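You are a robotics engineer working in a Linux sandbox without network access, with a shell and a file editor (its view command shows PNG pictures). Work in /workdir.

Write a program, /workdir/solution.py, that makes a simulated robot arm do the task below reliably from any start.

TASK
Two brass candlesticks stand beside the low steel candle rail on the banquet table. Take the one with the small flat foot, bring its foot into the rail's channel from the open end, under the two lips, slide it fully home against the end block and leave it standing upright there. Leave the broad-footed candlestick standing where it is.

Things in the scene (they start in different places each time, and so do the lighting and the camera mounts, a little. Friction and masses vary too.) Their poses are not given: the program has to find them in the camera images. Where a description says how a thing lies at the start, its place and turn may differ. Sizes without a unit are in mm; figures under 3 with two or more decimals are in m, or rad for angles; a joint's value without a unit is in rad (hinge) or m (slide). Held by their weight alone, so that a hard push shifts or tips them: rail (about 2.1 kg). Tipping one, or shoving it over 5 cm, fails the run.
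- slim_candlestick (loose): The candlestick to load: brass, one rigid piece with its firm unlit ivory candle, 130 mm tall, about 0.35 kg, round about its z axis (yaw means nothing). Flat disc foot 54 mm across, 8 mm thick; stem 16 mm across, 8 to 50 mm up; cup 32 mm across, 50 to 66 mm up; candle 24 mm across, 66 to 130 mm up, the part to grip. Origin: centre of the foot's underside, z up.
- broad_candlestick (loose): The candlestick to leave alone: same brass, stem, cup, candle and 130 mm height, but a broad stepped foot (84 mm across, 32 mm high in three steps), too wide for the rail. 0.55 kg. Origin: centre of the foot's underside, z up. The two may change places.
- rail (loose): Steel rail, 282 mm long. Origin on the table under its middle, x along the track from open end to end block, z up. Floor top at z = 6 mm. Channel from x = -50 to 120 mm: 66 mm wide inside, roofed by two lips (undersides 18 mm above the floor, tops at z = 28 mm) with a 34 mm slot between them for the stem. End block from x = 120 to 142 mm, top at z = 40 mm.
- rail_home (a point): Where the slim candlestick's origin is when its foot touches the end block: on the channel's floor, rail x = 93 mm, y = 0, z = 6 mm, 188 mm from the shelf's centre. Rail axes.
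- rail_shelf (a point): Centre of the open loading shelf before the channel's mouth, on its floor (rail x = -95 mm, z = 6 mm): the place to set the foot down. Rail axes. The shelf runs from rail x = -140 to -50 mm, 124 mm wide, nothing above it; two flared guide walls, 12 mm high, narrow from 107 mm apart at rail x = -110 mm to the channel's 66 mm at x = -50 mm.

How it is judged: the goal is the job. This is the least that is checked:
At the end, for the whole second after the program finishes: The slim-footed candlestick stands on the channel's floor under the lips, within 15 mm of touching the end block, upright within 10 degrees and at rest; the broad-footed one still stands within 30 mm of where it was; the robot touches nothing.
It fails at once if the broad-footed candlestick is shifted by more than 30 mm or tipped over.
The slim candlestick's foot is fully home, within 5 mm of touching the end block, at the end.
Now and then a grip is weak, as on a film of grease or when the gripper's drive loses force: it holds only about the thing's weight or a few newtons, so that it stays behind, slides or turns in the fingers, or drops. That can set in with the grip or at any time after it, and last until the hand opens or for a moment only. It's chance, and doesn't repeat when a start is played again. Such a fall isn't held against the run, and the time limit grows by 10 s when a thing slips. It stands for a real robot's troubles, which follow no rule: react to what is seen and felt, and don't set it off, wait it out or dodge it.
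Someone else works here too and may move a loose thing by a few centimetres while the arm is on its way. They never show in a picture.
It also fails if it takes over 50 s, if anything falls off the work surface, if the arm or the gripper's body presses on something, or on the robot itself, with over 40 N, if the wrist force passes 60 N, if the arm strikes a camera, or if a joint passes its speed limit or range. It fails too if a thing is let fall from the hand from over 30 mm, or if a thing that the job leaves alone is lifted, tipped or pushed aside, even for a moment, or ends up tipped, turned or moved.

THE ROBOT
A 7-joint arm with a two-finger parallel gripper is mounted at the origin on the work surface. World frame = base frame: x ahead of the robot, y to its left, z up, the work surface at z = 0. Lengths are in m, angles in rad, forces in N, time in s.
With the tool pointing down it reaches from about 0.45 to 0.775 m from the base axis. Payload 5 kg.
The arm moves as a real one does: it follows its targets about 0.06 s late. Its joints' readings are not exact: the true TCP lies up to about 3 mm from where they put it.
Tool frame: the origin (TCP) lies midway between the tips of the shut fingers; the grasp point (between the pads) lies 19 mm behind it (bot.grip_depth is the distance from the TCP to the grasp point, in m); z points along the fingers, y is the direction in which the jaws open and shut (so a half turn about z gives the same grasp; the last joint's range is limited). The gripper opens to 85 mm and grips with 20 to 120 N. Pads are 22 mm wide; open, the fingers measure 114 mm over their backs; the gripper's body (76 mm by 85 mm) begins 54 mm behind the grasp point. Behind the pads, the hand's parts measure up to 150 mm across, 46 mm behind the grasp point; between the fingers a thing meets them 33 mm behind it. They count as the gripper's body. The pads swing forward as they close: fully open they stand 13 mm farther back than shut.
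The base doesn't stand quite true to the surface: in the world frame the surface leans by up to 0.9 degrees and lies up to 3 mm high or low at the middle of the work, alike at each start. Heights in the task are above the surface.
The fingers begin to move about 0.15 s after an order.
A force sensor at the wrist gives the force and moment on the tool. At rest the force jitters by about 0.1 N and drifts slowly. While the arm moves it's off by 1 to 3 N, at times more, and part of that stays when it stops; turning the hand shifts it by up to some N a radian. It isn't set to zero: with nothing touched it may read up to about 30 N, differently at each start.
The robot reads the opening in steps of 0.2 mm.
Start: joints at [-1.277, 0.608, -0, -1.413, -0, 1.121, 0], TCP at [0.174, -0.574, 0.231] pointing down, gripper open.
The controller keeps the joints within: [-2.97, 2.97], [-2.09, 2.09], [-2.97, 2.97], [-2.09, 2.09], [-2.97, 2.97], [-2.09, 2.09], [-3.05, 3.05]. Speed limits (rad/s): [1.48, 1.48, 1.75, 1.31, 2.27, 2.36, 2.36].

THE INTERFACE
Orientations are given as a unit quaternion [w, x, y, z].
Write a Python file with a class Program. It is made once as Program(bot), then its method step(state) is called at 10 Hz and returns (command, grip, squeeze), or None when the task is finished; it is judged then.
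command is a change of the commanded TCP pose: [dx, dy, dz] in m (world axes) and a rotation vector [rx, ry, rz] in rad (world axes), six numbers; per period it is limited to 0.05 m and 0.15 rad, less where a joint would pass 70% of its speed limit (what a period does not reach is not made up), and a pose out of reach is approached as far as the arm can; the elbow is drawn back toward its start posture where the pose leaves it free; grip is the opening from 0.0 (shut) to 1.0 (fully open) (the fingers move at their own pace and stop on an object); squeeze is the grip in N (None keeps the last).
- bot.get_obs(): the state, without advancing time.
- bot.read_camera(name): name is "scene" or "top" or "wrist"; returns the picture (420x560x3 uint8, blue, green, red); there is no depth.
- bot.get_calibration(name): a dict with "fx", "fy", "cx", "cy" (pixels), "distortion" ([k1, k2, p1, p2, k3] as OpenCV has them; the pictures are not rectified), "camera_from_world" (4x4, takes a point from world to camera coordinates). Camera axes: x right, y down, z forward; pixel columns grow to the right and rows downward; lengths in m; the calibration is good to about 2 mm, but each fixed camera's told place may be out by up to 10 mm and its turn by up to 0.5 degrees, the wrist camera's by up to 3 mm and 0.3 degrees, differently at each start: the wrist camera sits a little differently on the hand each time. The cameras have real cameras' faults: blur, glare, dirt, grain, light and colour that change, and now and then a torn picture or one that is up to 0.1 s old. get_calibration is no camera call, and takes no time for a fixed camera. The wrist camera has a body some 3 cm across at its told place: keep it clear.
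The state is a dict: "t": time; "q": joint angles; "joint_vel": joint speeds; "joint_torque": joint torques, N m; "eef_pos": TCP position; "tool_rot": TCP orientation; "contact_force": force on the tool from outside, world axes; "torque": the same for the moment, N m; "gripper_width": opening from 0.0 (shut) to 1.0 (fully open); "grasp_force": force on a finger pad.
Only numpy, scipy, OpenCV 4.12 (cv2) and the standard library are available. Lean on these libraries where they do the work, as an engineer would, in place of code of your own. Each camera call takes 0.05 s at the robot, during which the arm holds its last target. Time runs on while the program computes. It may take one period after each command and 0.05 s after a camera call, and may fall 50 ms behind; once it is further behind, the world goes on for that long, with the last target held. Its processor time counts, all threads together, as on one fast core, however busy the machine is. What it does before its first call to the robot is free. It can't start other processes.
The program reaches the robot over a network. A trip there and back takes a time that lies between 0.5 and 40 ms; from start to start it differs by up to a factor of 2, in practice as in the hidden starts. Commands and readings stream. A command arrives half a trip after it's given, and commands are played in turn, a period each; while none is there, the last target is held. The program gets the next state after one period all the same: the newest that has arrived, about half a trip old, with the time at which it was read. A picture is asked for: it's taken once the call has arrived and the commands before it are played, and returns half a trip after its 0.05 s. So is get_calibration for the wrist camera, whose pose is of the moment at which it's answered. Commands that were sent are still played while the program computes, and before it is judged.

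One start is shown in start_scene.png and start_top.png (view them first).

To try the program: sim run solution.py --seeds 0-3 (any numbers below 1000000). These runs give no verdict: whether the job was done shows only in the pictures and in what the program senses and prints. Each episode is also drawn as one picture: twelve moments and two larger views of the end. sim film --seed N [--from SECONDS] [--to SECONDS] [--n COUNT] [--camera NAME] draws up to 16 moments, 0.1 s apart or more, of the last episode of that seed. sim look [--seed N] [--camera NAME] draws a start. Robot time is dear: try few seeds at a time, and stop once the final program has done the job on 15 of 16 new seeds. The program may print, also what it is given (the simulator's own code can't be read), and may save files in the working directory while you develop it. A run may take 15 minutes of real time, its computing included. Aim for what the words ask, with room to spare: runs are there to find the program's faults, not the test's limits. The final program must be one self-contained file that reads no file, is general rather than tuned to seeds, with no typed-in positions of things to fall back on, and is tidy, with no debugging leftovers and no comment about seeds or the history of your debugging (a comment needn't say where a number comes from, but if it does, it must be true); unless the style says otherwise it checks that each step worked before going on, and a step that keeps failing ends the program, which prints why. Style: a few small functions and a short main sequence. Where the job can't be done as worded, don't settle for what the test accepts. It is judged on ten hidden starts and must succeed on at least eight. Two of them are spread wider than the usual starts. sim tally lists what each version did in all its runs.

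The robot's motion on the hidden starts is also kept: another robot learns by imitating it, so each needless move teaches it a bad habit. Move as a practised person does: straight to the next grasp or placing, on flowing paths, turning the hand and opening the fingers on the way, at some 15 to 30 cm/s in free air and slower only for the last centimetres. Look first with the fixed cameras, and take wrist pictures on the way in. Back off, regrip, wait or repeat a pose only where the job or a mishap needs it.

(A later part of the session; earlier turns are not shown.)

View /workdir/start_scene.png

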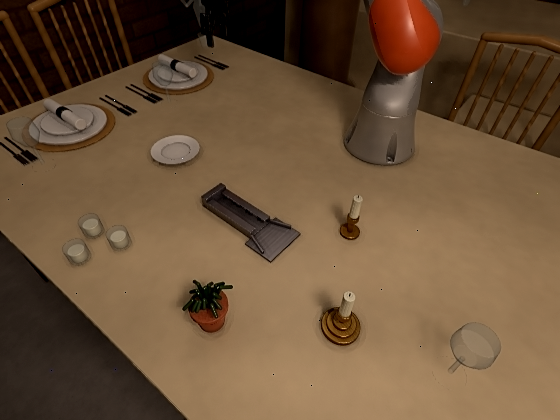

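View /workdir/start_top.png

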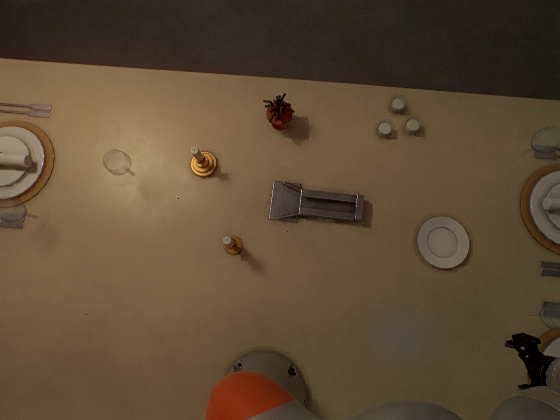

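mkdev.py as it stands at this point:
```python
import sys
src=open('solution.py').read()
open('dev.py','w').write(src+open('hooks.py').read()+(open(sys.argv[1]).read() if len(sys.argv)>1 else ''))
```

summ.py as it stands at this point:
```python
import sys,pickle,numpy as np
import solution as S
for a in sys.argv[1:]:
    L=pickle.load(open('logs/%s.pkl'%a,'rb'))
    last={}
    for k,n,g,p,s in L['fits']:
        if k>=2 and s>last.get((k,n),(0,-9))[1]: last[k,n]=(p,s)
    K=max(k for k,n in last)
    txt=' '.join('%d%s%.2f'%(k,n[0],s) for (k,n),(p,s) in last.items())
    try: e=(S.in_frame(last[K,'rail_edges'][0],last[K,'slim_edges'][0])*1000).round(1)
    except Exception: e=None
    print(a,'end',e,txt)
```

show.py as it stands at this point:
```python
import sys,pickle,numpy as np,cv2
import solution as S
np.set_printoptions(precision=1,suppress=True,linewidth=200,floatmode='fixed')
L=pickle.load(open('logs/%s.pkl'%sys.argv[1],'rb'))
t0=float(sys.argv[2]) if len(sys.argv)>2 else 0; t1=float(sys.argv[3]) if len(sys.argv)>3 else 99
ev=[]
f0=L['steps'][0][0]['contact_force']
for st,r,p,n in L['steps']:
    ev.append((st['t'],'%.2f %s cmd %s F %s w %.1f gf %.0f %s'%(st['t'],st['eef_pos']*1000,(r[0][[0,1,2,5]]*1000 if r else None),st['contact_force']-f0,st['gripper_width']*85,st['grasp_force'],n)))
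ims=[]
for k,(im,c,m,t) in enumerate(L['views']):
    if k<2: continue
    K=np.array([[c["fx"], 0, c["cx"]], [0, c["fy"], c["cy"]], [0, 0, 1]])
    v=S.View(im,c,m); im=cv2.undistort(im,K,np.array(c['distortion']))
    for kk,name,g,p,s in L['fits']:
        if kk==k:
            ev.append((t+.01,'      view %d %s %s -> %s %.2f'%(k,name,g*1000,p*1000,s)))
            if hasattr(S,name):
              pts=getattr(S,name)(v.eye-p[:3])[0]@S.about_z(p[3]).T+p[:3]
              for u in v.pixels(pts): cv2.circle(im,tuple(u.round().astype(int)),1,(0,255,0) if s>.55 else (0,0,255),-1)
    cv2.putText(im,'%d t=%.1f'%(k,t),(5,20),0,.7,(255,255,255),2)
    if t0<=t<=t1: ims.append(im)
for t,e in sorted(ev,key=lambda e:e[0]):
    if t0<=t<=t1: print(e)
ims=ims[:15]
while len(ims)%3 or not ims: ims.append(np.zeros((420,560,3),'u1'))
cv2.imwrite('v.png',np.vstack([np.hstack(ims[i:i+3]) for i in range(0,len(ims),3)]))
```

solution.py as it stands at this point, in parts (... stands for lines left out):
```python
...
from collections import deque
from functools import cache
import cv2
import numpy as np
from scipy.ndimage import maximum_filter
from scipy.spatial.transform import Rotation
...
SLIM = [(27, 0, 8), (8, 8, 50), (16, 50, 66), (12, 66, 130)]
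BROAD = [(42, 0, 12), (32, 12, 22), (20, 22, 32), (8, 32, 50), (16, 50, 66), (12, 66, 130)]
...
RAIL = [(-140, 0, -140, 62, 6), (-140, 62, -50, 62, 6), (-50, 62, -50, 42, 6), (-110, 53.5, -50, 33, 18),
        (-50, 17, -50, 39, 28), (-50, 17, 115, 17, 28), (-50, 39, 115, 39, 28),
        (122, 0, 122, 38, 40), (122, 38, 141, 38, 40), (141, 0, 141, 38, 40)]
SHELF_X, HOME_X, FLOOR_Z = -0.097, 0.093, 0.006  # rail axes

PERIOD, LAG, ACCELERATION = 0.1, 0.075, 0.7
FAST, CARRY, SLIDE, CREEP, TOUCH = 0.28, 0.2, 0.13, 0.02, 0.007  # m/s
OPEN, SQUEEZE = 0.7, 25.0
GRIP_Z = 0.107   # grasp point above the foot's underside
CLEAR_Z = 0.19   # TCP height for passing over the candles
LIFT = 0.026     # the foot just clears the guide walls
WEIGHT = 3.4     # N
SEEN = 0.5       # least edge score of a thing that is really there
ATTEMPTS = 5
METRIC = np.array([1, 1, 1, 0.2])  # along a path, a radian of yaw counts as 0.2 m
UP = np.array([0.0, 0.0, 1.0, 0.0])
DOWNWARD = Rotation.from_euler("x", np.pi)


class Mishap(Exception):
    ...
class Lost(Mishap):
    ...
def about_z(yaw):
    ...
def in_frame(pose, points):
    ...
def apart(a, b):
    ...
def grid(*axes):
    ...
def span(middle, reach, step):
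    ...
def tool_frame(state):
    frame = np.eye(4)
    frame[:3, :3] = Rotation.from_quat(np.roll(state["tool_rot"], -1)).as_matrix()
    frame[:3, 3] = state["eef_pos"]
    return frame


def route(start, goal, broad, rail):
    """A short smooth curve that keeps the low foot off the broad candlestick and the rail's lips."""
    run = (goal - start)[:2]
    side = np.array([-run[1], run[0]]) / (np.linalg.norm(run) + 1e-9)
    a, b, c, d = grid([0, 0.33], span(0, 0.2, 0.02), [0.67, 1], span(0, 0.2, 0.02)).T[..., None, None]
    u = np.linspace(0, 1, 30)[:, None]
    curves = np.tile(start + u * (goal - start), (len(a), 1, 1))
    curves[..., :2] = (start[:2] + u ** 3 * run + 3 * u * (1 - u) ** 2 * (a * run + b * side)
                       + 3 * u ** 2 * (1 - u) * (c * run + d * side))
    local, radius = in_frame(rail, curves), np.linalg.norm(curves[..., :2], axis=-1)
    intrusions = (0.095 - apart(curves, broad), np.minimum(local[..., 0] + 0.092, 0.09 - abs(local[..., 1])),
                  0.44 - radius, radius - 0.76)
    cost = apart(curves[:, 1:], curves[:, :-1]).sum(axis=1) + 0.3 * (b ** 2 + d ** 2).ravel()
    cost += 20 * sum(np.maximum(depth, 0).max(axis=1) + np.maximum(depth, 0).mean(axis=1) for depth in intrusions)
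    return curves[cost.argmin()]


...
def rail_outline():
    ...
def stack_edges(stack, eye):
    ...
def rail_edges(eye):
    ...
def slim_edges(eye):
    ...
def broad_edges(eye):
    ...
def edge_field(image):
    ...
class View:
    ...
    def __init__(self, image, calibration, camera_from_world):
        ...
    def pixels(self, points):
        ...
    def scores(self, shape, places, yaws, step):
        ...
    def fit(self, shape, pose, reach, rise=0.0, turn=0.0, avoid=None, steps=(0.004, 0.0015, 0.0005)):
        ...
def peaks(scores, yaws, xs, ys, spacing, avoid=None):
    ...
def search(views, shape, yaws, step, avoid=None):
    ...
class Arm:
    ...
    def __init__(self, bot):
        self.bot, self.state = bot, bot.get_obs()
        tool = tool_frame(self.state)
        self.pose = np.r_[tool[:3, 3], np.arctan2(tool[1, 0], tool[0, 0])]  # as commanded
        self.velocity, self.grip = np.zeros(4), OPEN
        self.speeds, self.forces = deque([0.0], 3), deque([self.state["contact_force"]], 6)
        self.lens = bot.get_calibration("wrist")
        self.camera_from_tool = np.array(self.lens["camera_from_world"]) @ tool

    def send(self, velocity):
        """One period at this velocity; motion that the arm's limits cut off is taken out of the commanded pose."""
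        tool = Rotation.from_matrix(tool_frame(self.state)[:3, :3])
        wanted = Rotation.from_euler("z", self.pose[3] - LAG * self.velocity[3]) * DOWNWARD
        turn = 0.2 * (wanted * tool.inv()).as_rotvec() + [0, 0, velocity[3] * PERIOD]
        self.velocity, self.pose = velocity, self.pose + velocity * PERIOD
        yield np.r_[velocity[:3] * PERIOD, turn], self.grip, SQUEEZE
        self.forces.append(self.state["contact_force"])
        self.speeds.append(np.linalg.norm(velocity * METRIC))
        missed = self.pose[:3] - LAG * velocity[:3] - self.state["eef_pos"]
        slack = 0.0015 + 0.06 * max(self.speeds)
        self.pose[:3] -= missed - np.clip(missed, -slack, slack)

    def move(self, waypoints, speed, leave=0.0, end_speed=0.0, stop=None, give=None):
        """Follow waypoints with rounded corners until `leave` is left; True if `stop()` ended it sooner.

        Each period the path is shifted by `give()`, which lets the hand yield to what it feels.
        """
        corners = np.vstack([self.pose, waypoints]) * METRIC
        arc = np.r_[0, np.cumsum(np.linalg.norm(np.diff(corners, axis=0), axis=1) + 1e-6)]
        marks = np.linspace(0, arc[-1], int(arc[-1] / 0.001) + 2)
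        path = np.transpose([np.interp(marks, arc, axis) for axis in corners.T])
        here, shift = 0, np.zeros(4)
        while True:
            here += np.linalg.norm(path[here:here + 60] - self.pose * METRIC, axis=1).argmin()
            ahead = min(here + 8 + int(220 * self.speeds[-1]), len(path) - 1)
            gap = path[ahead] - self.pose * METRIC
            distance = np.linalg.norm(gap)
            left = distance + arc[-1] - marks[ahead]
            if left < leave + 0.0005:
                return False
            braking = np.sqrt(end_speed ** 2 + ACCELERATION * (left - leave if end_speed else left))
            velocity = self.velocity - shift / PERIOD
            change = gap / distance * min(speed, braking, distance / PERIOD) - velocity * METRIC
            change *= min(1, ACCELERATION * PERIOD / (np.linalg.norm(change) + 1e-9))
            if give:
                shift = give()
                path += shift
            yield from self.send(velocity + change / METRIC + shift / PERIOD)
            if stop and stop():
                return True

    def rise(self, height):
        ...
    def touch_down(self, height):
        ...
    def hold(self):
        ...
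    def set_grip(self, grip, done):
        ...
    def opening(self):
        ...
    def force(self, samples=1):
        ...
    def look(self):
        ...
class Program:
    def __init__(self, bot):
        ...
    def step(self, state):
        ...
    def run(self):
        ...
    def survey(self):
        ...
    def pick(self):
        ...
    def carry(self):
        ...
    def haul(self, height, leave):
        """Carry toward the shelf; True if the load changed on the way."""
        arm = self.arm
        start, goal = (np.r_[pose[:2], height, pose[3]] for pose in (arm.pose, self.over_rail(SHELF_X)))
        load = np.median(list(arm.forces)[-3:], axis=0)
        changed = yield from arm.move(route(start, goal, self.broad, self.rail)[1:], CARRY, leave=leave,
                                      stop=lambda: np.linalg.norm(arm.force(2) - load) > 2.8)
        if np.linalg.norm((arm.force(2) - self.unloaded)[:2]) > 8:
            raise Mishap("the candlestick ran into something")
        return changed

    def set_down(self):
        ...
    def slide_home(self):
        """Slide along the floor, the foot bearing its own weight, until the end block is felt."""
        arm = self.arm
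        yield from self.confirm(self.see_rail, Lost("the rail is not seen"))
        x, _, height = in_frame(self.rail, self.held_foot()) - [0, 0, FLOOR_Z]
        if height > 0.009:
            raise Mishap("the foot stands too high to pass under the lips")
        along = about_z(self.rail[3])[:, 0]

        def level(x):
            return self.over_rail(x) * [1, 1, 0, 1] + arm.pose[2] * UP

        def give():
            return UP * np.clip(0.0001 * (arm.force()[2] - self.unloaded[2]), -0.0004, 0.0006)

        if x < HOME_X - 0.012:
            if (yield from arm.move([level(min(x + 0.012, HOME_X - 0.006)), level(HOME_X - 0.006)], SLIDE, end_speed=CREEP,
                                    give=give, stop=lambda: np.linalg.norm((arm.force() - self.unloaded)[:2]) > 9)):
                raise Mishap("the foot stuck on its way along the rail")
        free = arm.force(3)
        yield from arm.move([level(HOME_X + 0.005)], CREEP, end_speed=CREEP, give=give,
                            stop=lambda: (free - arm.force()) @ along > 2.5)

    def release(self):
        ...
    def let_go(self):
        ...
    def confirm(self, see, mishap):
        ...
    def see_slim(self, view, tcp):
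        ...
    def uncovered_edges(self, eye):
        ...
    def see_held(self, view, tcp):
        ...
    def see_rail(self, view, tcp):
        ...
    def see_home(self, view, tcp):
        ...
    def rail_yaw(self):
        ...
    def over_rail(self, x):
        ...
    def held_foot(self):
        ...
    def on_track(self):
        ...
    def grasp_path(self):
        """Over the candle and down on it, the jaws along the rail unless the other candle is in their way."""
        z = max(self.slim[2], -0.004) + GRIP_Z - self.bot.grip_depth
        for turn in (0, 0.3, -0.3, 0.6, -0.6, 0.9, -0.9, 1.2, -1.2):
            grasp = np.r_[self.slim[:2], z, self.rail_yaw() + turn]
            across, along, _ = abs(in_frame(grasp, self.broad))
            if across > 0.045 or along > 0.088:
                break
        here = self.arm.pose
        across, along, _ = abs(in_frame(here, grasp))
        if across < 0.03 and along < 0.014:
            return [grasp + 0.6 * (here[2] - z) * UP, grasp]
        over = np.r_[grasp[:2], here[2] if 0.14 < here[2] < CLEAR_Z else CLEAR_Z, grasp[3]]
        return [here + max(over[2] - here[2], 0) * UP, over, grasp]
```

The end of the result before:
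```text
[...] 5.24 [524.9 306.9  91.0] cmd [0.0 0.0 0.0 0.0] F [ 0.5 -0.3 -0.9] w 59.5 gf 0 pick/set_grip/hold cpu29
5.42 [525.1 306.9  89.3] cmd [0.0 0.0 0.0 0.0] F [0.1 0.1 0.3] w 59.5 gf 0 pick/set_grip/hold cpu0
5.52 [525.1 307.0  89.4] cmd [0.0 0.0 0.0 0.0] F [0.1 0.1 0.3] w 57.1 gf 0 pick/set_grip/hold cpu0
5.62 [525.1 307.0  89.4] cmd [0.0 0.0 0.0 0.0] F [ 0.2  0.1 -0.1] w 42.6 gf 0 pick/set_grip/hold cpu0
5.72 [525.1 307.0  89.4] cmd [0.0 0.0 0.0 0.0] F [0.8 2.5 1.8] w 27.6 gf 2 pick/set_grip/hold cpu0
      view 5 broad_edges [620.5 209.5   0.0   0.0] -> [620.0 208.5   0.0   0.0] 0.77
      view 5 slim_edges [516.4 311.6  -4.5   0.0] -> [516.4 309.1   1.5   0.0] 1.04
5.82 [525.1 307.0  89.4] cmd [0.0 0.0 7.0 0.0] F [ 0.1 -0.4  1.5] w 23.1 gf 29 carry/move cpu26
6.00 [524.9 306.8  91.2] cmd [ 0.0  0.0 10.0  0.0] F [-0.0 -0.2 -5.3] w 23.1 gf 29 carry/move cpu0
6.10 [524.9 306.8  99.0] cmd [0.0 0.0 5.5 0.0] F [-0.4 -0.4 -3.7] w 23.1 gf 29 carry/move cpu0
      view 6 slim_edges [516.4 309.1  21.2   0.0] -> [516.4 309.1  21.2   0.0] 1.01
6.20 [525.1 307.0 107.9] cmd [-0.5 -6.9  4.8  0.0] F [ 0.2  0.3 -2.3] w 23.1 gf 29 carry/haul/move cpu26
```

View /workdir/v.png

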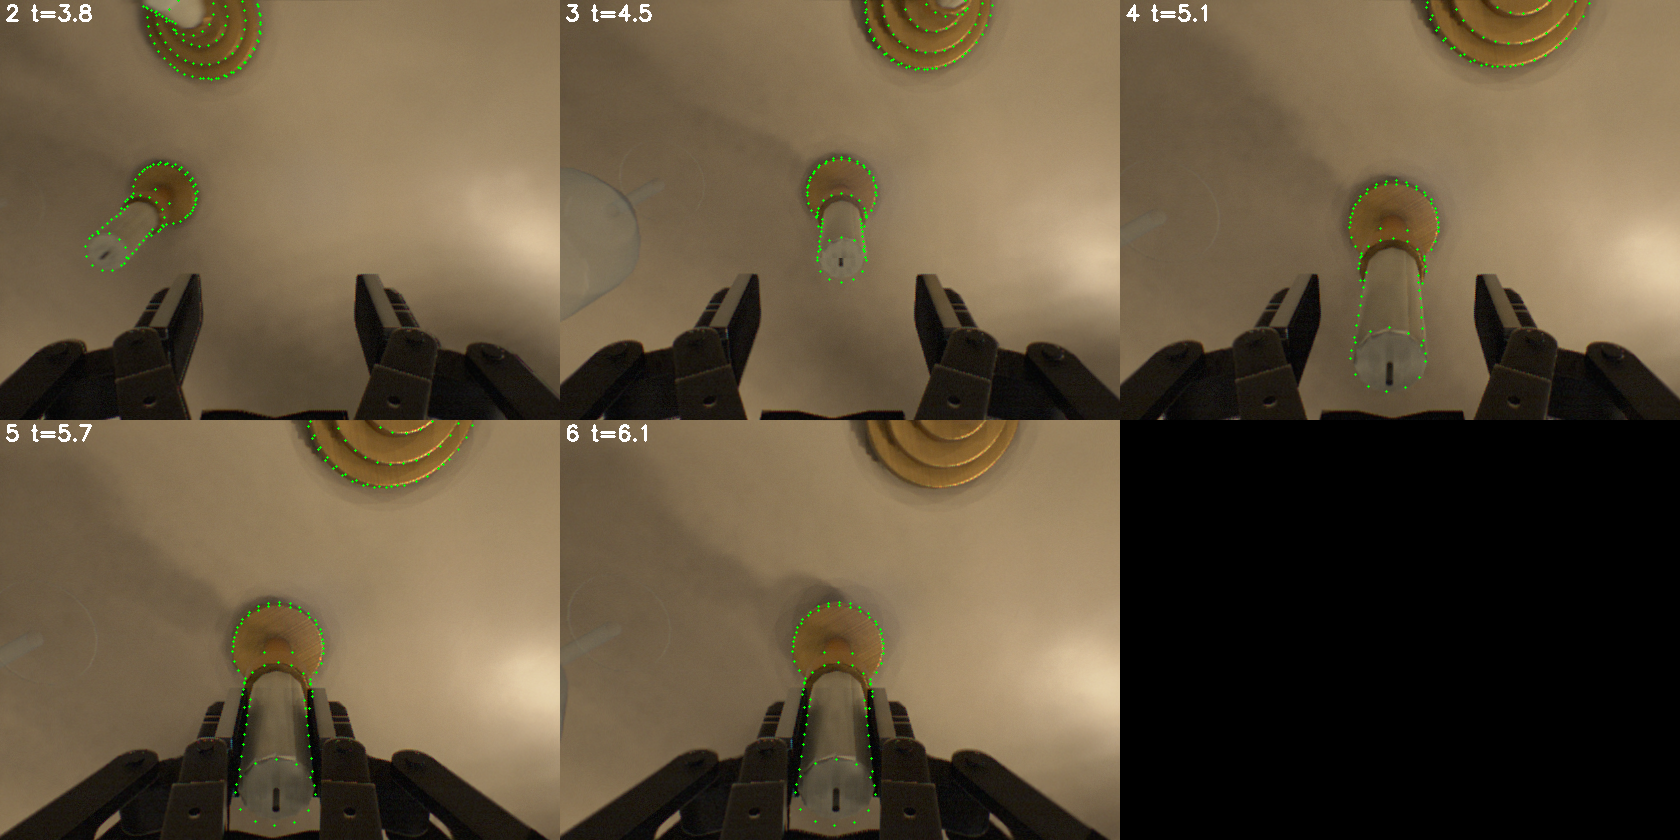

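```bash
cd /workdir; python3 - <<'E'
s=open('solution.py').read()
def rep(a,b):
    global s
    assert s.count(a)==1,(s.count(a),a)
    s=s.replace(a,b)
rep("self.speeds, self.forces = deque([0.0], 3), deque","self.speeds, self.forces = deque(maxlen=3), deque")
rep("self.speeds.append(np.linalg.norm(velocity * METRIC))","self.speeds.append(abs(velocity[:3]))")
rep("slack = 0.0015 + 0.06 * max(self.speeds)","slack = 0.0015 + 0.05 * np.max(self.speeds, axis=0)")
rep("int(220 * self.speeds[-1])","int(220 * np.linalg.norm(self.velocity * METRIC))")
rep("        return [here + max(over[2] - here[2], 0) * UP, over, grasp]","        return [*sweep(here + max(over[2] - here[2], 0) * UP, over), grasp]")
rep('''def route(''','''def sweep(start, goal):
    """A straight line, bowed outward if it would pass too near the base."""
    u = np.linspace(0, 1, 15)[:, None]
    line = start + u * (goal - start)
    radius = np.linalg.norm(line[:, :2], axis=1, keepdims=True)
    line[:, :2] *= 1 + 4 * u * (1 - u) * max(NEAR - radius.min(), 0) / radius
    return line


def route(''')
rep("0.44 - radius, radius - 0.76)","NEAR - radius, radius - FAR)")
rep("OPEN, SQUEEZE =","NEAR, FAR = 0.44, 0.76  # paths keep between these distances from the base axis\nOPEN, SQUEEZE =")
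rep("SEEN = 0.5  ","SEEN = 0.42 ")
rep('''        load = np.median(list(arm.forces)[-3:], axis=0)
        changed = yield from arm.move(route(start, goal, self.broad, self.rail)[1:], CARRY, leave=leave,
                                      stop=lambda: np.linalg.norm(arm.force(2) - load) > 2.8)
        if np.linalg.norm((arm.force(2) - self.unloaded)[:2]) > 8:
            raise Mishap("the candlestick ran into something")
        return changed
''','''        load = np.median(list(arm.forces)[-3:], axis=0)[2]
        changed = yield from arm.move(route(start, goal, self.broad, self.rail)[1:], CARRY, leave=leave,
                                      stop=lambda: arm.force(2)[2] - load > 2.2 or self.blocked())
        if self.blocked():
            raise Mishap("the candlestick ran into something")
        return changed

    def blocked(self):
        return np.linalg.norm((self.arm.force() - self.unloaded)[:2]) > 10
''')
rep('''            if (yield from arm.move([level(min(x + 0.012, HOME_X - 0.006)), level(HOME_X - 0.006)], SLIDE, end_speed=CREEP,
                                    give=give, stop=lambda: np.linalg.norm((arm.force() - self.unloaded)[:2]) > 9)):
''','''            track = [level(min(x + 0.012, HOME_X - 0.006)), level(HOME_X - 0.006)]
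            if (yield from arm.move(track, SLIDE, end_speed=CREEP, give=give, stop=self.blocked)):
''')
open('solution.py','w').write(s)
E
python3 mkdev.py; sim run dev.py --seeds 11-18 | grep -v drawn; python3 summ.py $(seq 12 19)
```

```text
seed 11: ran (22.82 s, 0.48 s of it while the program computed)
  peaks (forces smoothed over 0.04 s; joint_speed as a share of its limit): {'wrist_N': 21.64, 'joint_speed': 0.41}
  printed:
    At 6.8 s, the candlestick slipped in the fingers.
    At 11.0 s, the candlestick slipped in the fingers.
    The candlestick is home.
    log 17
seed 12: ran (14.53 s, 0.43 s of it while the program computed)
  peaks (forces smoothed over 0.04 s; joint_speed as a share of its limit): {'wrist_N': 24.13, 'joint_speed': 0.52}
  printed:
    The candlestick is home.
    log 14
seed 13: ran (13.48 s, 0.42 s of it while the program computed)
  peaks (forces smoothed over 0.04 s; joint_speed as a share of its limit): {'wrist_N': 21.56, 'joint_speed': 0.53}; upsets: ['slim_candlestick was moved 32 mm at 3.4 s']
  printed:
    The candlestick is home.
    log 12
seed 14: ran (13.63 s, 0.51 s of it while the program computed)
  peaks (forces smoothed over 0.04 s; joint_speed as a share of its limit): {'wrist_N': 21.97, 'joint_speed': 0.38}
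  printed:
    The candlestick is home.
    log 13
seed 15: ran (12.22 s, 0.51 s of it while the program computed)
  peaks (forces smoothed over 0.04 s; joint_speed as a share of its limit): {'wrist_N': 9.8, 'joint_speed': 0.42}
  printed:
    The candlestick is home.
    log 15
seed 16: ran (13.97 s, 0.5 s of it while the program computed)
  peaks (forces smoothed over 0.04 s; joint_speed as a share of its limit): {'wrist_N': 14.12, 'joint_speed': 0.49}; upsets: ['slim_candlestick was moved 20 mm at 3.7 s']
  printed:
    The candlestick is home.
    log 16
seed 17: ran (14.18 s, 0.54 s of it while the program computed)
  peaks (forces smoothed over 0.04 s; joint_speed as a share of its limit): {'wrist_N': 18.49, 'joint_speed': 0.39}
  printed:
    The candlestick is home.
    log 18
seed 18: ran (13.83 s, 0.47 s of it while the program computed)
  peaks (forces smoothed over 0.04 s; joint_speed as a share of its limit): {'wrist_N': 17.54, 'joint_speed': 0.43}; upsets: ['slim_candlestick was moved 35 mm at 3.7 s']
  printed:
    The candlestick is home.
    log 19
8 run
12 end [94.2 -0.5  3.4] 2b0.97 2s0.90 3b0.86 3s0.94 4b0.11 4s1.07 5b0.12 5s1.01 6s1.06 7s0.99 7r1.29 8s1.03 8r1.07 9r1.08 10r1.18 10b0.00 10s0.84
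13 end [93.5  0.4  7.3] 2b0.00 2s0.78 3b0.00 3s0.75 4b0.00 4s0.80 5b0.00 5s0.79 6s0.81 7s0.81 7r1.25 8s0.93 8r1.06 9r1.09 10r0.92 10b0.00 10s0.75
14 end [96.8  0.4  3.6] 2b0.93 2s0.85 3b0.27 3s0.85 4b0.00 4s0.85 5b0.00 5s0.96 6s0.96 7s0.91 7r1.43 8s0.92 8r1.13 9r1.05 10r0.98 10b0.00 10s0.85
15 end [94.9  3.   5.1] 2b0.04 2s1.07 3b0.70 3s0.89 4b0.04 4s0.81 5b0.02 5s1.07 6s1.06 7s1.00 7r1.17 8s1.09 8r1.24 9r1.29 10r1.16 10b0.00 10s0.74
16 end [94.8 -0.1  1.2] 2b0.81 2s0.79 3b0.93 3s1.00 4b0.45 4s1.03 5b0.93 5s1.12 6s1.08 7s1.06 7r0.98 8s1.12 8r1.03 9r1.06 10r1.00 10b0.00 10s0.87
17 end [94.   2.2  3.4] 2b0.84 2s0.88 3b0.77 3s0.87 4b0.57 4s0.84 5b0.58 5s1.08 6s1.01 7s0.90 8s1.00 9s1.00 10b0.61 10s0.82 11b0.57 11s0.85 12b0.55 12s1.05 13s1.04 14s1.01 15s0.96 16s1.01 17s1.01 18b0.02 18s0.95 19b0.02 19s1.07 20s1.07 21s1.09 21r1.58 22s1.05 22r1.40 23r1.38 24r1.01 24b0.00 24s0.76
18 end [94.5 -1.1  3.2] 2b0.27 2s0.87 3b0.04 3s0.96 4b0.03 4s1.00 5b0.02 5s1.16 6s1.17 7s1.06 7r1.02 8s1.15 8r1.14 9r1.03 10r1.10 10b0.00 10s0.75
19 end [95.2  0.5  0.9] 2b0.75 2s0.87 3b0.77 3s0.98 4b1.07 4s0.91 5b1.11 5s1.09 6s1.05 7s1.04 7r0.77 8s1.12 8r1.08 9r0.99 10r1.00 10b0.00 10s0.77
```

```bash
cd /workdir; python3 show.py 17 5.2 14 | cut -c1-140 | grep -v broad
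```

View /workdir/v.png

```text
5.25 [516.2 311.6  87.3] cmd [0.0 0.0 0.0 0.0] F [ 0.3 -0.3 -0.7] w 59.5 gf 0 pick/set_grip/hold cpu45
5.42 [516.3 311.6  85.2] cmd [0.0 0.0 0.0 0.0] F [ 0.1 -0.1  0.4] w 59.5 gf 0 pick/set_grip/hold cpu0
5.53 [516.4 311.6  85.3] cmd [0.0 0.0 0.0 0.0] F [ 0.0 -0.1  0.1] w 57.1 gf 0 pick/set_grip/hold cpu0
5.62 [516.4 311.6  85.3] cmd [0.0 0.0 0.0 0.0] F [-0.1 -0.1  0.1] w 42.6 gf 0 pick/set_grip/hold cpu0
5.72 [516.4 311.6  85.3] cmd [0.0 0.0 0.0 0.0] F [ 0.1 -0.1  0.1] w 27.6 gf 0 pick/set_grip/hold cpu0
      view 5 slim_edges [516.9 311.6  -0.0   0.0] -> [515.9 310.6  -1.5   0.0] 1.08
5.83 [516.4 311.7  85.4] cmd [0.0 0.0 7.0 0.0] F [ 0.0 -0.2  2.1] w 23.1 gf 28 carry/move cpu33
6.01 [516.2 311.5  87.2] cmd [ 0.0  0.0 10.0  0.0] F [ 0.2 -0.0 -4.6] w 23.1 gf 26 carry/move cpu0
6.11 [516.2 311.5  95.0] cmd [0.0 0.0 5.5 0.0] F [-0.5 -0.0 -2.8] w 23.1 gf 26 carry/move cpu0
      view 6 slim_edges [515.8 310.6  18.1   0.0] -> [515.3 310.6  -2.9   0.0] 1.01
      view 7 slim_edges [515.8 310.6  20.7   0.0] -> [514.8 310.6  -3.3   0.0] 0.90
6.21 [516.4 311.6 103.8] cmd [0.0 0.0 0.0 0.0] F [ 0.3  0.3 -1.2] w 23.0 gf 25 carry/confirm/hold cpu40
      view 8 slim_edges [515.8 310.6  20.9   0.0] -> [515.3 310.6  -1.6   0.0] 1.00
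6.46 [516.4 311.6 107.8] cmd [0.0 0.0 0.0 0.0] F [-0.2 -0.7  1.2] w 23.0 gf 25 carry/confirm/hold cpu15
      view 9 slim_edges [515.8 310.6  20.9   0.0] -> [515.8 310.1  -0.1   0.0] 1.00
6.63 [516.4 311.6 107.8] cmd [0.0 0.0 0.0 0.0] F [ 0.1 -0.4  1.2] w 23.0 gf 25 carry/confirm/hold cpu15
6.82 [516.4 311.6 107.8] cmd [0.0 0.0 0.0 0.0] F [-0.2 -0.3  0.9] w 23.0 gf 25 let_go/hold cpu0
6.92 [516.4 311.6 107.8] cmd [0.0 0.0 0.0 0.0] F [ 0.1 -0.4  1.0] w 23.0 gf 25 let_go/release/set_grip/hold cpu0
7.02 [516.4 311.6 107.8] cmd [0.0 0.0 0.0 0.0] F [ 0.0 -0.6  0.9] w 23.0 gf 25 let_go/release/set_grip/hold cpu0
7.12 [516.4 311.6 107.8] cmd [0.0 0.0 0.0 0.0] F [ 0.5 -0.0 -0.9] w 25.5 gf 1 let_go/release/set_grip/hold cpu0
7.22 [516.4 311.6 107.8] cmd [ 0.0  0.0  0.0 -0.0] F [-0.1  0.1  0.2] w 40.0 gf 0 let_go/release/set_grip/hold cpu0
      view 10 slim_edges [515.8 310.6  10.0   0.0] -> [515.3 309.6  -2.0   0.0] 0.82
7.32 [516.4 311.6 107.8] cmd [-0.8 -1.6 -6.8 -0.0] F [-0.1  0.1  0.3] w 54.6 gf 0 pick/move cpu25
7.49 [516.3 311.3 105.9] cmd [ -0.2  -0.3 -10.1  -0.0] F [0.1 0.6 1.6] w 59.5 gf 0 pick/move cpu0
7.59 [515.6 310.0  98.2] cmd [-0.1 -0.1 -4.6  0.0] F [ 0.0 -0.3  0.3] w 59.5 gf 0 pick/move cpu0
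      view 11 slim_edges [515.3 309.6  -2.0   0.0] -> [515.3 309.6  -0.5   0.0] 0.85
7.69 [515.2 309.6  89.5] cmd [0.0 0.0 0.0 0.0] F [-0.1  0.4 -0.4] w 59.5 gf 0 pick/set_grip/hold cpu23
7.87 [515.2 309.5  86.2] cmd [0.0 0.0 0.0 0.0] F [ 0.5 -0.4 -0.1] w 59.5 gf 0 pick/set_grip/hold cpu0
7.97 [515.3 309.6  86.3] cmd [ 0.0  0.0  0.0 -0.0] F [ 0.3 -0.2 -0.1] w 57.1 gf 0 pick/set_grip/hold cpu0
8.07 [515.3 309.6  86.3] cmd [ 0.0  0.0  0.0 -0.0] F [ 0.3 -0.4  0.0] w 42.6 gf 0 pick/set_grip/hold cpu0
8.17 [515.3 309.6  86.3] cmd [ 0.0  0.0  0.0 -0.0] F [ 0.5 -0.2 -0.0] w 27.6 gf 0 pick/set_grip/hold cpu0
      view 12 slim_edges [515.3 309.6  -0.5   0.0] -> [515.8 308.1   1.0   0.0] 1.05
8.27 [515.4 309.7  86.4] cmd [ 0.0  0.0  7.0 -0.0] F [ 0.2 -0.1  2.0] w 23.1 gf 27 carry/move cpu22
8.44 [515.0 309.4  88.2] cmd [ 0.0  0.0 10.0 -0.0] F [-0.7 -0.8 -5.5] w 23.1 gf 27 carry/move cpu0
8.54 [515.1 309.4  96.0] cmd [0.0 0.0 5.5 0.0] F [-0.0 -0.7 -4.8] w 23.1 gf 27 carry/move cpu0
      view 13 slim_edges [515.7 308.0  20.6   0.0] -> [514.7 308.5  17.6   0.0] 1.04
8.64 [515.3 309.6 104.8] cmd [ 0.4 -6.9  4.7  0.0] F [ 0.5  0.3 -2.4] w 23.1 gf 27 carry/haul/move cpu22
8.82 [515.1 307.6 110.0] cmd [  0.7 -13.4   1.9  -0.1] F [-0.5  1.3 -4.4] w 23.1 gf 27 carry/haul/move cpu0
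8.92 [515.8 299.0 113.9] cmd [  1.0 -19.5  -1.4  -0.1] F [ 0.1  0.8 -2.4] w 23.1 gf 27 carry/haul/move cpu0
9.02 [516.7 283.8 114.9] cmd [  1.1 -20.0  -0.6  -0.1] F [-0.3  0.2 -2.9] w 23.1 gf 27 carry/haul/move cpu0
9.12 [517.7 264.0 113.7] cmd [  1.1 -20.0  -0.4   0.0] F [-0.2 -1.5 -3.5] w 23.1 gf 27 carry/haul/move cpu0
9.22 [518.7 243.9 113.1] cmd [  1.1 -20.0  -0.2   0.0] F [ 0.9 -1.0 -2.6] w 23.1 gf 27 carry/haul/move cpu0
9.32 [519.8 223.9 112.7] cmd [  1.1 -20.0  -0.1   0.0] F [ 0.1  1.0 -3.6] w 23.1 gf 27 carry/haul/move cpu0
9.42 [520.9 204.0 112.5] cmd [  1.1 -20.0  -0.1   0.0] F [ 0.7  0.2 -3.5] w 23.1 gf 27 carry/haul/move cpu0
9.52 [521.9 184.0 112.4] cmd [  1.1 -20.0  -0.1   0.0] F [ 1.1  0.4 -4.4] w 23.1 gf 27 carry/haul/move cpu0
9.62 [523.0 164.1 112.3] cmd [  1.1 -20.0  -0.0   0.0] F [-0.3 -0.1 -3.3] w 23.1 gf 27 carry/haul/move cpu0
9.72 [524.0 144.1 112.3] cmd [  1.1 -20.0  -0.0   0.0] F [ 0.5 -0.2 -3.9] w 23.1 gf 27 carry/haul/move cpu0
9.82 [525.1 124.1 112.3] cmd [  1.1 -20.0  -0.0   0.0] F [ 0.4 -0.6 -3.6] w 23.1 gf 27 carry/haul/move cpu0
9.92 [526.1 104.2 112.2] cmd [  1.1 -20.0  -0.0   0.0] F [-1.0 -0.5 -3.3] w 23.1 gf 27 carry/haul/move cpu0
10.02 [527.2  84.2 112.2] cmd [  1.1 -20.0  -0.0   0.0] F [-0.3 -0.7 -2.6] w 23.1 gf 27 carry/haul/move cpu0
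10.12 [528.3  64.2 112.2] cmd [  1.1 -20.0  -0.0   0.0] F [ 1.4  0.2 -3.0] w 23.1 gf 27 carry/haul/move cpu0
10.22 [529.3  44.3 112.2] cmd [  1.1 -20.0  -0.0   0.0] F [ 1.0 -0.1 -4.5] w 23.1 gf 27 carry/haul/move cpu0
10.32 [530.4  24.3 112.2] cmd [  1.1 -20.0  -0.0   0.0] F [ 1.3 -0.1 -3.8] w 23.1 gf 27 carry/haul/move cpu0
      view 14 slim_edges [532.1  -1.6  26.8   0.0] -> [531.6  -1.6  20.8   0.0] 1.01
      view 15 slim_edges [532.5 -10.9  26.8   0.0] -> [532.0 -10.9  20.8   0.0] 0.96
10.42 [531.4   4.3 112.2] cmd [0.0 0.0 0.0 0.0] F [-0.3  0.8 -2.9] w 23.1 gf 27 carry/confirm/hold cpu41
      view 16 slim_edges [532.5 -11.4  26.8   0.0] -> [532.0 -11.4  20.8   0.0] 1.01
10.67 [532.1  -9.8 112.2] cmd [0.0 0.0 0.0 0.0] F [ 0.4  0.2 -3.4] w 23.1 gf 27 carry/confirm/hold cpu18
      view 17 slim_edges [532.5 -11.4  26.8   0.0] -> [532.0 -11.4  20.8   0.0] 1.01
10.84 [532.1  -9.8 112.2] cmd [0.0 0.0 0.0 0.0] F [ 0.5 -0.0 -3.5] w 23.1 gf 27 carry/confirm/hold cpu15
11.02 [532.1  -9.8 112.2] cmd [0.0 0.0 0.0 0.0] F [ 0.3 -0.2 -3.6] w 23.1 gf 27 let_go/hold cpu0
11.12 [532.1  -9.8 112.2] cmd [ 0.0  0.0 -0.7  0.0] F [ 0.4 -0.1 -3.6] w 23.1 gf 27 let_go/touch_down/move cpu0
11.22 [532.1  -9.8 112.0] cmd [ 0.0  0.0 -0.7 -0.0] F [ 0.4 -0.3 -3.1] w 23.1 gf 27 let_go/touch_down/move cpu0
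11.32 [532.1  -9.8 111.3] cmd [ 0.0  0.0 -0.7 -0.0] F [ 0.5 -0.3 -3.2] w 23.1 gf 27 let_go/touch_down/move cpu0
11.42 [532.1  -9.8 110.6] cmd [ 0.0  0.0 -0.7  0.0] F [ 0.4 -0.2 -3.7] w 23.1 gf 27 let_go/touch_down/move cpu0
11.52 [532.1  -9.8 109.9] cmd [ 0.0  0.0 -0.7  0.0] F [ 0.7 -0.2 -3.4] w 23.1 gf 27 let_go/touch_down/move cpu0
11.62 [532.1  -9.8 109.2] cmd [ 0.0  0.0 -0.7  0.0] F [ 0.7  0.1 -3.6] w 23.1 gf 27 let_go/touch_down/move cpu0
11.72 [532.1  -9.8 108.5] cmd [ 0.0  0.0 -0.7  0.0] F [ 0.6 -0.2 -3.2] w 23.1 gf 27 let_go/touch_down/move cpu0
11.82 [532.1  -9.8 107.8] cmd [ 0.0  0.0 -0.7 -0.0] F [ 0.7 -0.1 -3.2] w 23.1 gf 27 let_go/touch_down/move cpu0
11.92 [532.1  -9.8 107.1] cmd [ 0.0  0.0 -0.7 -0.0] F [ 0.4  0.0 -3.3] w 23.1 gf 27 let_go/touch_down/move cpu0
12.02 [532.1  -9.8 106.4] cmd [ 0.0  0.0 -0.7  0.0] F [ 0.7  0.1 -2.9] w 23.1 gf 27 let_go/touch_down/move cpu0
12.12 [532.1  -9.8 105.7] cmd [ 0.0  0.0 -0.7  0.0] F [ 0.6  0.3 -3.1] w 23.1 gf 27 let_go/touch_down/move cpu0
12.22 [532.1  -9.8 105.0] cmd [ 0.0  0.0 -0.7 -0.0] F [ 0.3 -0.1 -3.0] w 23.1 gf 27 let_go/touch_down/move cpu0
12.32 [532.1  -9.8 104.3] cmd [ 0.0  0.0 -0.7  0.0] F [ 0.6 -0.1 -3.4] w 23.1 gf 27 let_go/touch_down/move cpu0
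12.42 [532.1  -9.8 103.6] cmd [ 0.0  0.0 -0.7 -0.0] F [ 0.6 -0.1 -3.2] w 23.1 gf 27 let_go/touch_down/move cpu0
12.52 [532.1  -9.8 102.9] cmd [ 0.0  0.0 -0.7 -0.0] F [ 0.3  0.0 -3.4] w 23.1 gf 27 let_go/touch_down/move cpu0
12.62 [532.1  -9.8 102.2] cmd [ 0.0  0.0 -0.7  0.0] F [ 0.2 -0.3 -3.4] w 23.1 gf 27 let_go/touch_down/move cpu0
12.72 [532.1  -9.8 101.5] cmd [ 0.0  0.0 -0.7 -0.0] F [ 0.5 -0.1 -3.7] w 23.1 gf 27 let_go/touch_down/move cpu0
12.82 [532.1  -9.8 100.8] cmd [ 0.0  0.0 -0.7  0.0] F [ 0.7 -0.1 -3.3] w 23.1 gf 27 let_go/touch_down/move cpu0
12.92 [532.1  -9.8 100.1] cmd [ 0.0  0.0 -0.7 -0.0] F [ 0.0  0.2 -3.6] w 23.1 gf 27 let_go/touch_down/move cpu0
13.02 [532.1  -9.8  99.4] cmd [ 0.0  0.0 -0.7 -0.0] F [ 0.4  0.3 -3.3] w 23.1 gf 27 let_go/touch_down/move cpu0
13.12 [532.1  -9.8  98.7] cmd [ 0.0  0.0 -0.7 -0.0] F [ 0.2  0.5 -3.3] w 23.1 gf 27 let_go/touch_down/move cpu0
13.22 [532.1  -9.8  98.0] cmd [ 0.0  0.0 -0.7 -0.0] F [ 0.2  0.3 -3.3] w 23.1 gf 27 let_go/touch_down/move cpu0
13.32 [532.1  -9.8  97.3] cmd [ 0.0  0.0 -0.7  0.0] F [ 0.2  0.3 -3.5] w 23.1 gf 27 let_go/touch_down/move cpu0
13.42 [532.1  -9.8  96.6] cmd [ 0.0  0.0 -0.7 -0.0] F [ 0.4  0.3 -3.6] w 23.1 gf 27 let_go/touch_down/move cpu0
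13.52 [532.1  -9.8  95.9] cmd [ 0.0  0.0 -0.7  0.0] F [ 0.2 -0.1 -3.2] w 23.1 gf 27 let_go/touch_down/move cpu0
13.62 [532.1  -9.8  95.2] cmd [ 0.0  0.0 -0.7 -0.0] F [-0.2  0.2 -3.7] w 23.1 gf 27 let_go/touch_down/move cpu0
13.72 [532.1  -9.8  94.5] cmd [ 0.0  0.0 -0.7  0.0] F [ 0.2 -0.2 -3.5] w 23.1 gf 27 let_go/touch_down/move cpu0
13.82 [532.1  -9.8  93.8] cmd [ 0.0  0.0 -0.7  0.0] F [-0.3  0.1 -3.6] w 23.1 gf 27 let_go/touch_down/move cpu0
13.92 [532.1  -9.8  93.1] cmd [ 0.0  0.0 -0.7 -0.0] F [ 0.3  0.2 -3.7] w 23.1 gf 27 let_go/touch_down/move cpu0
```

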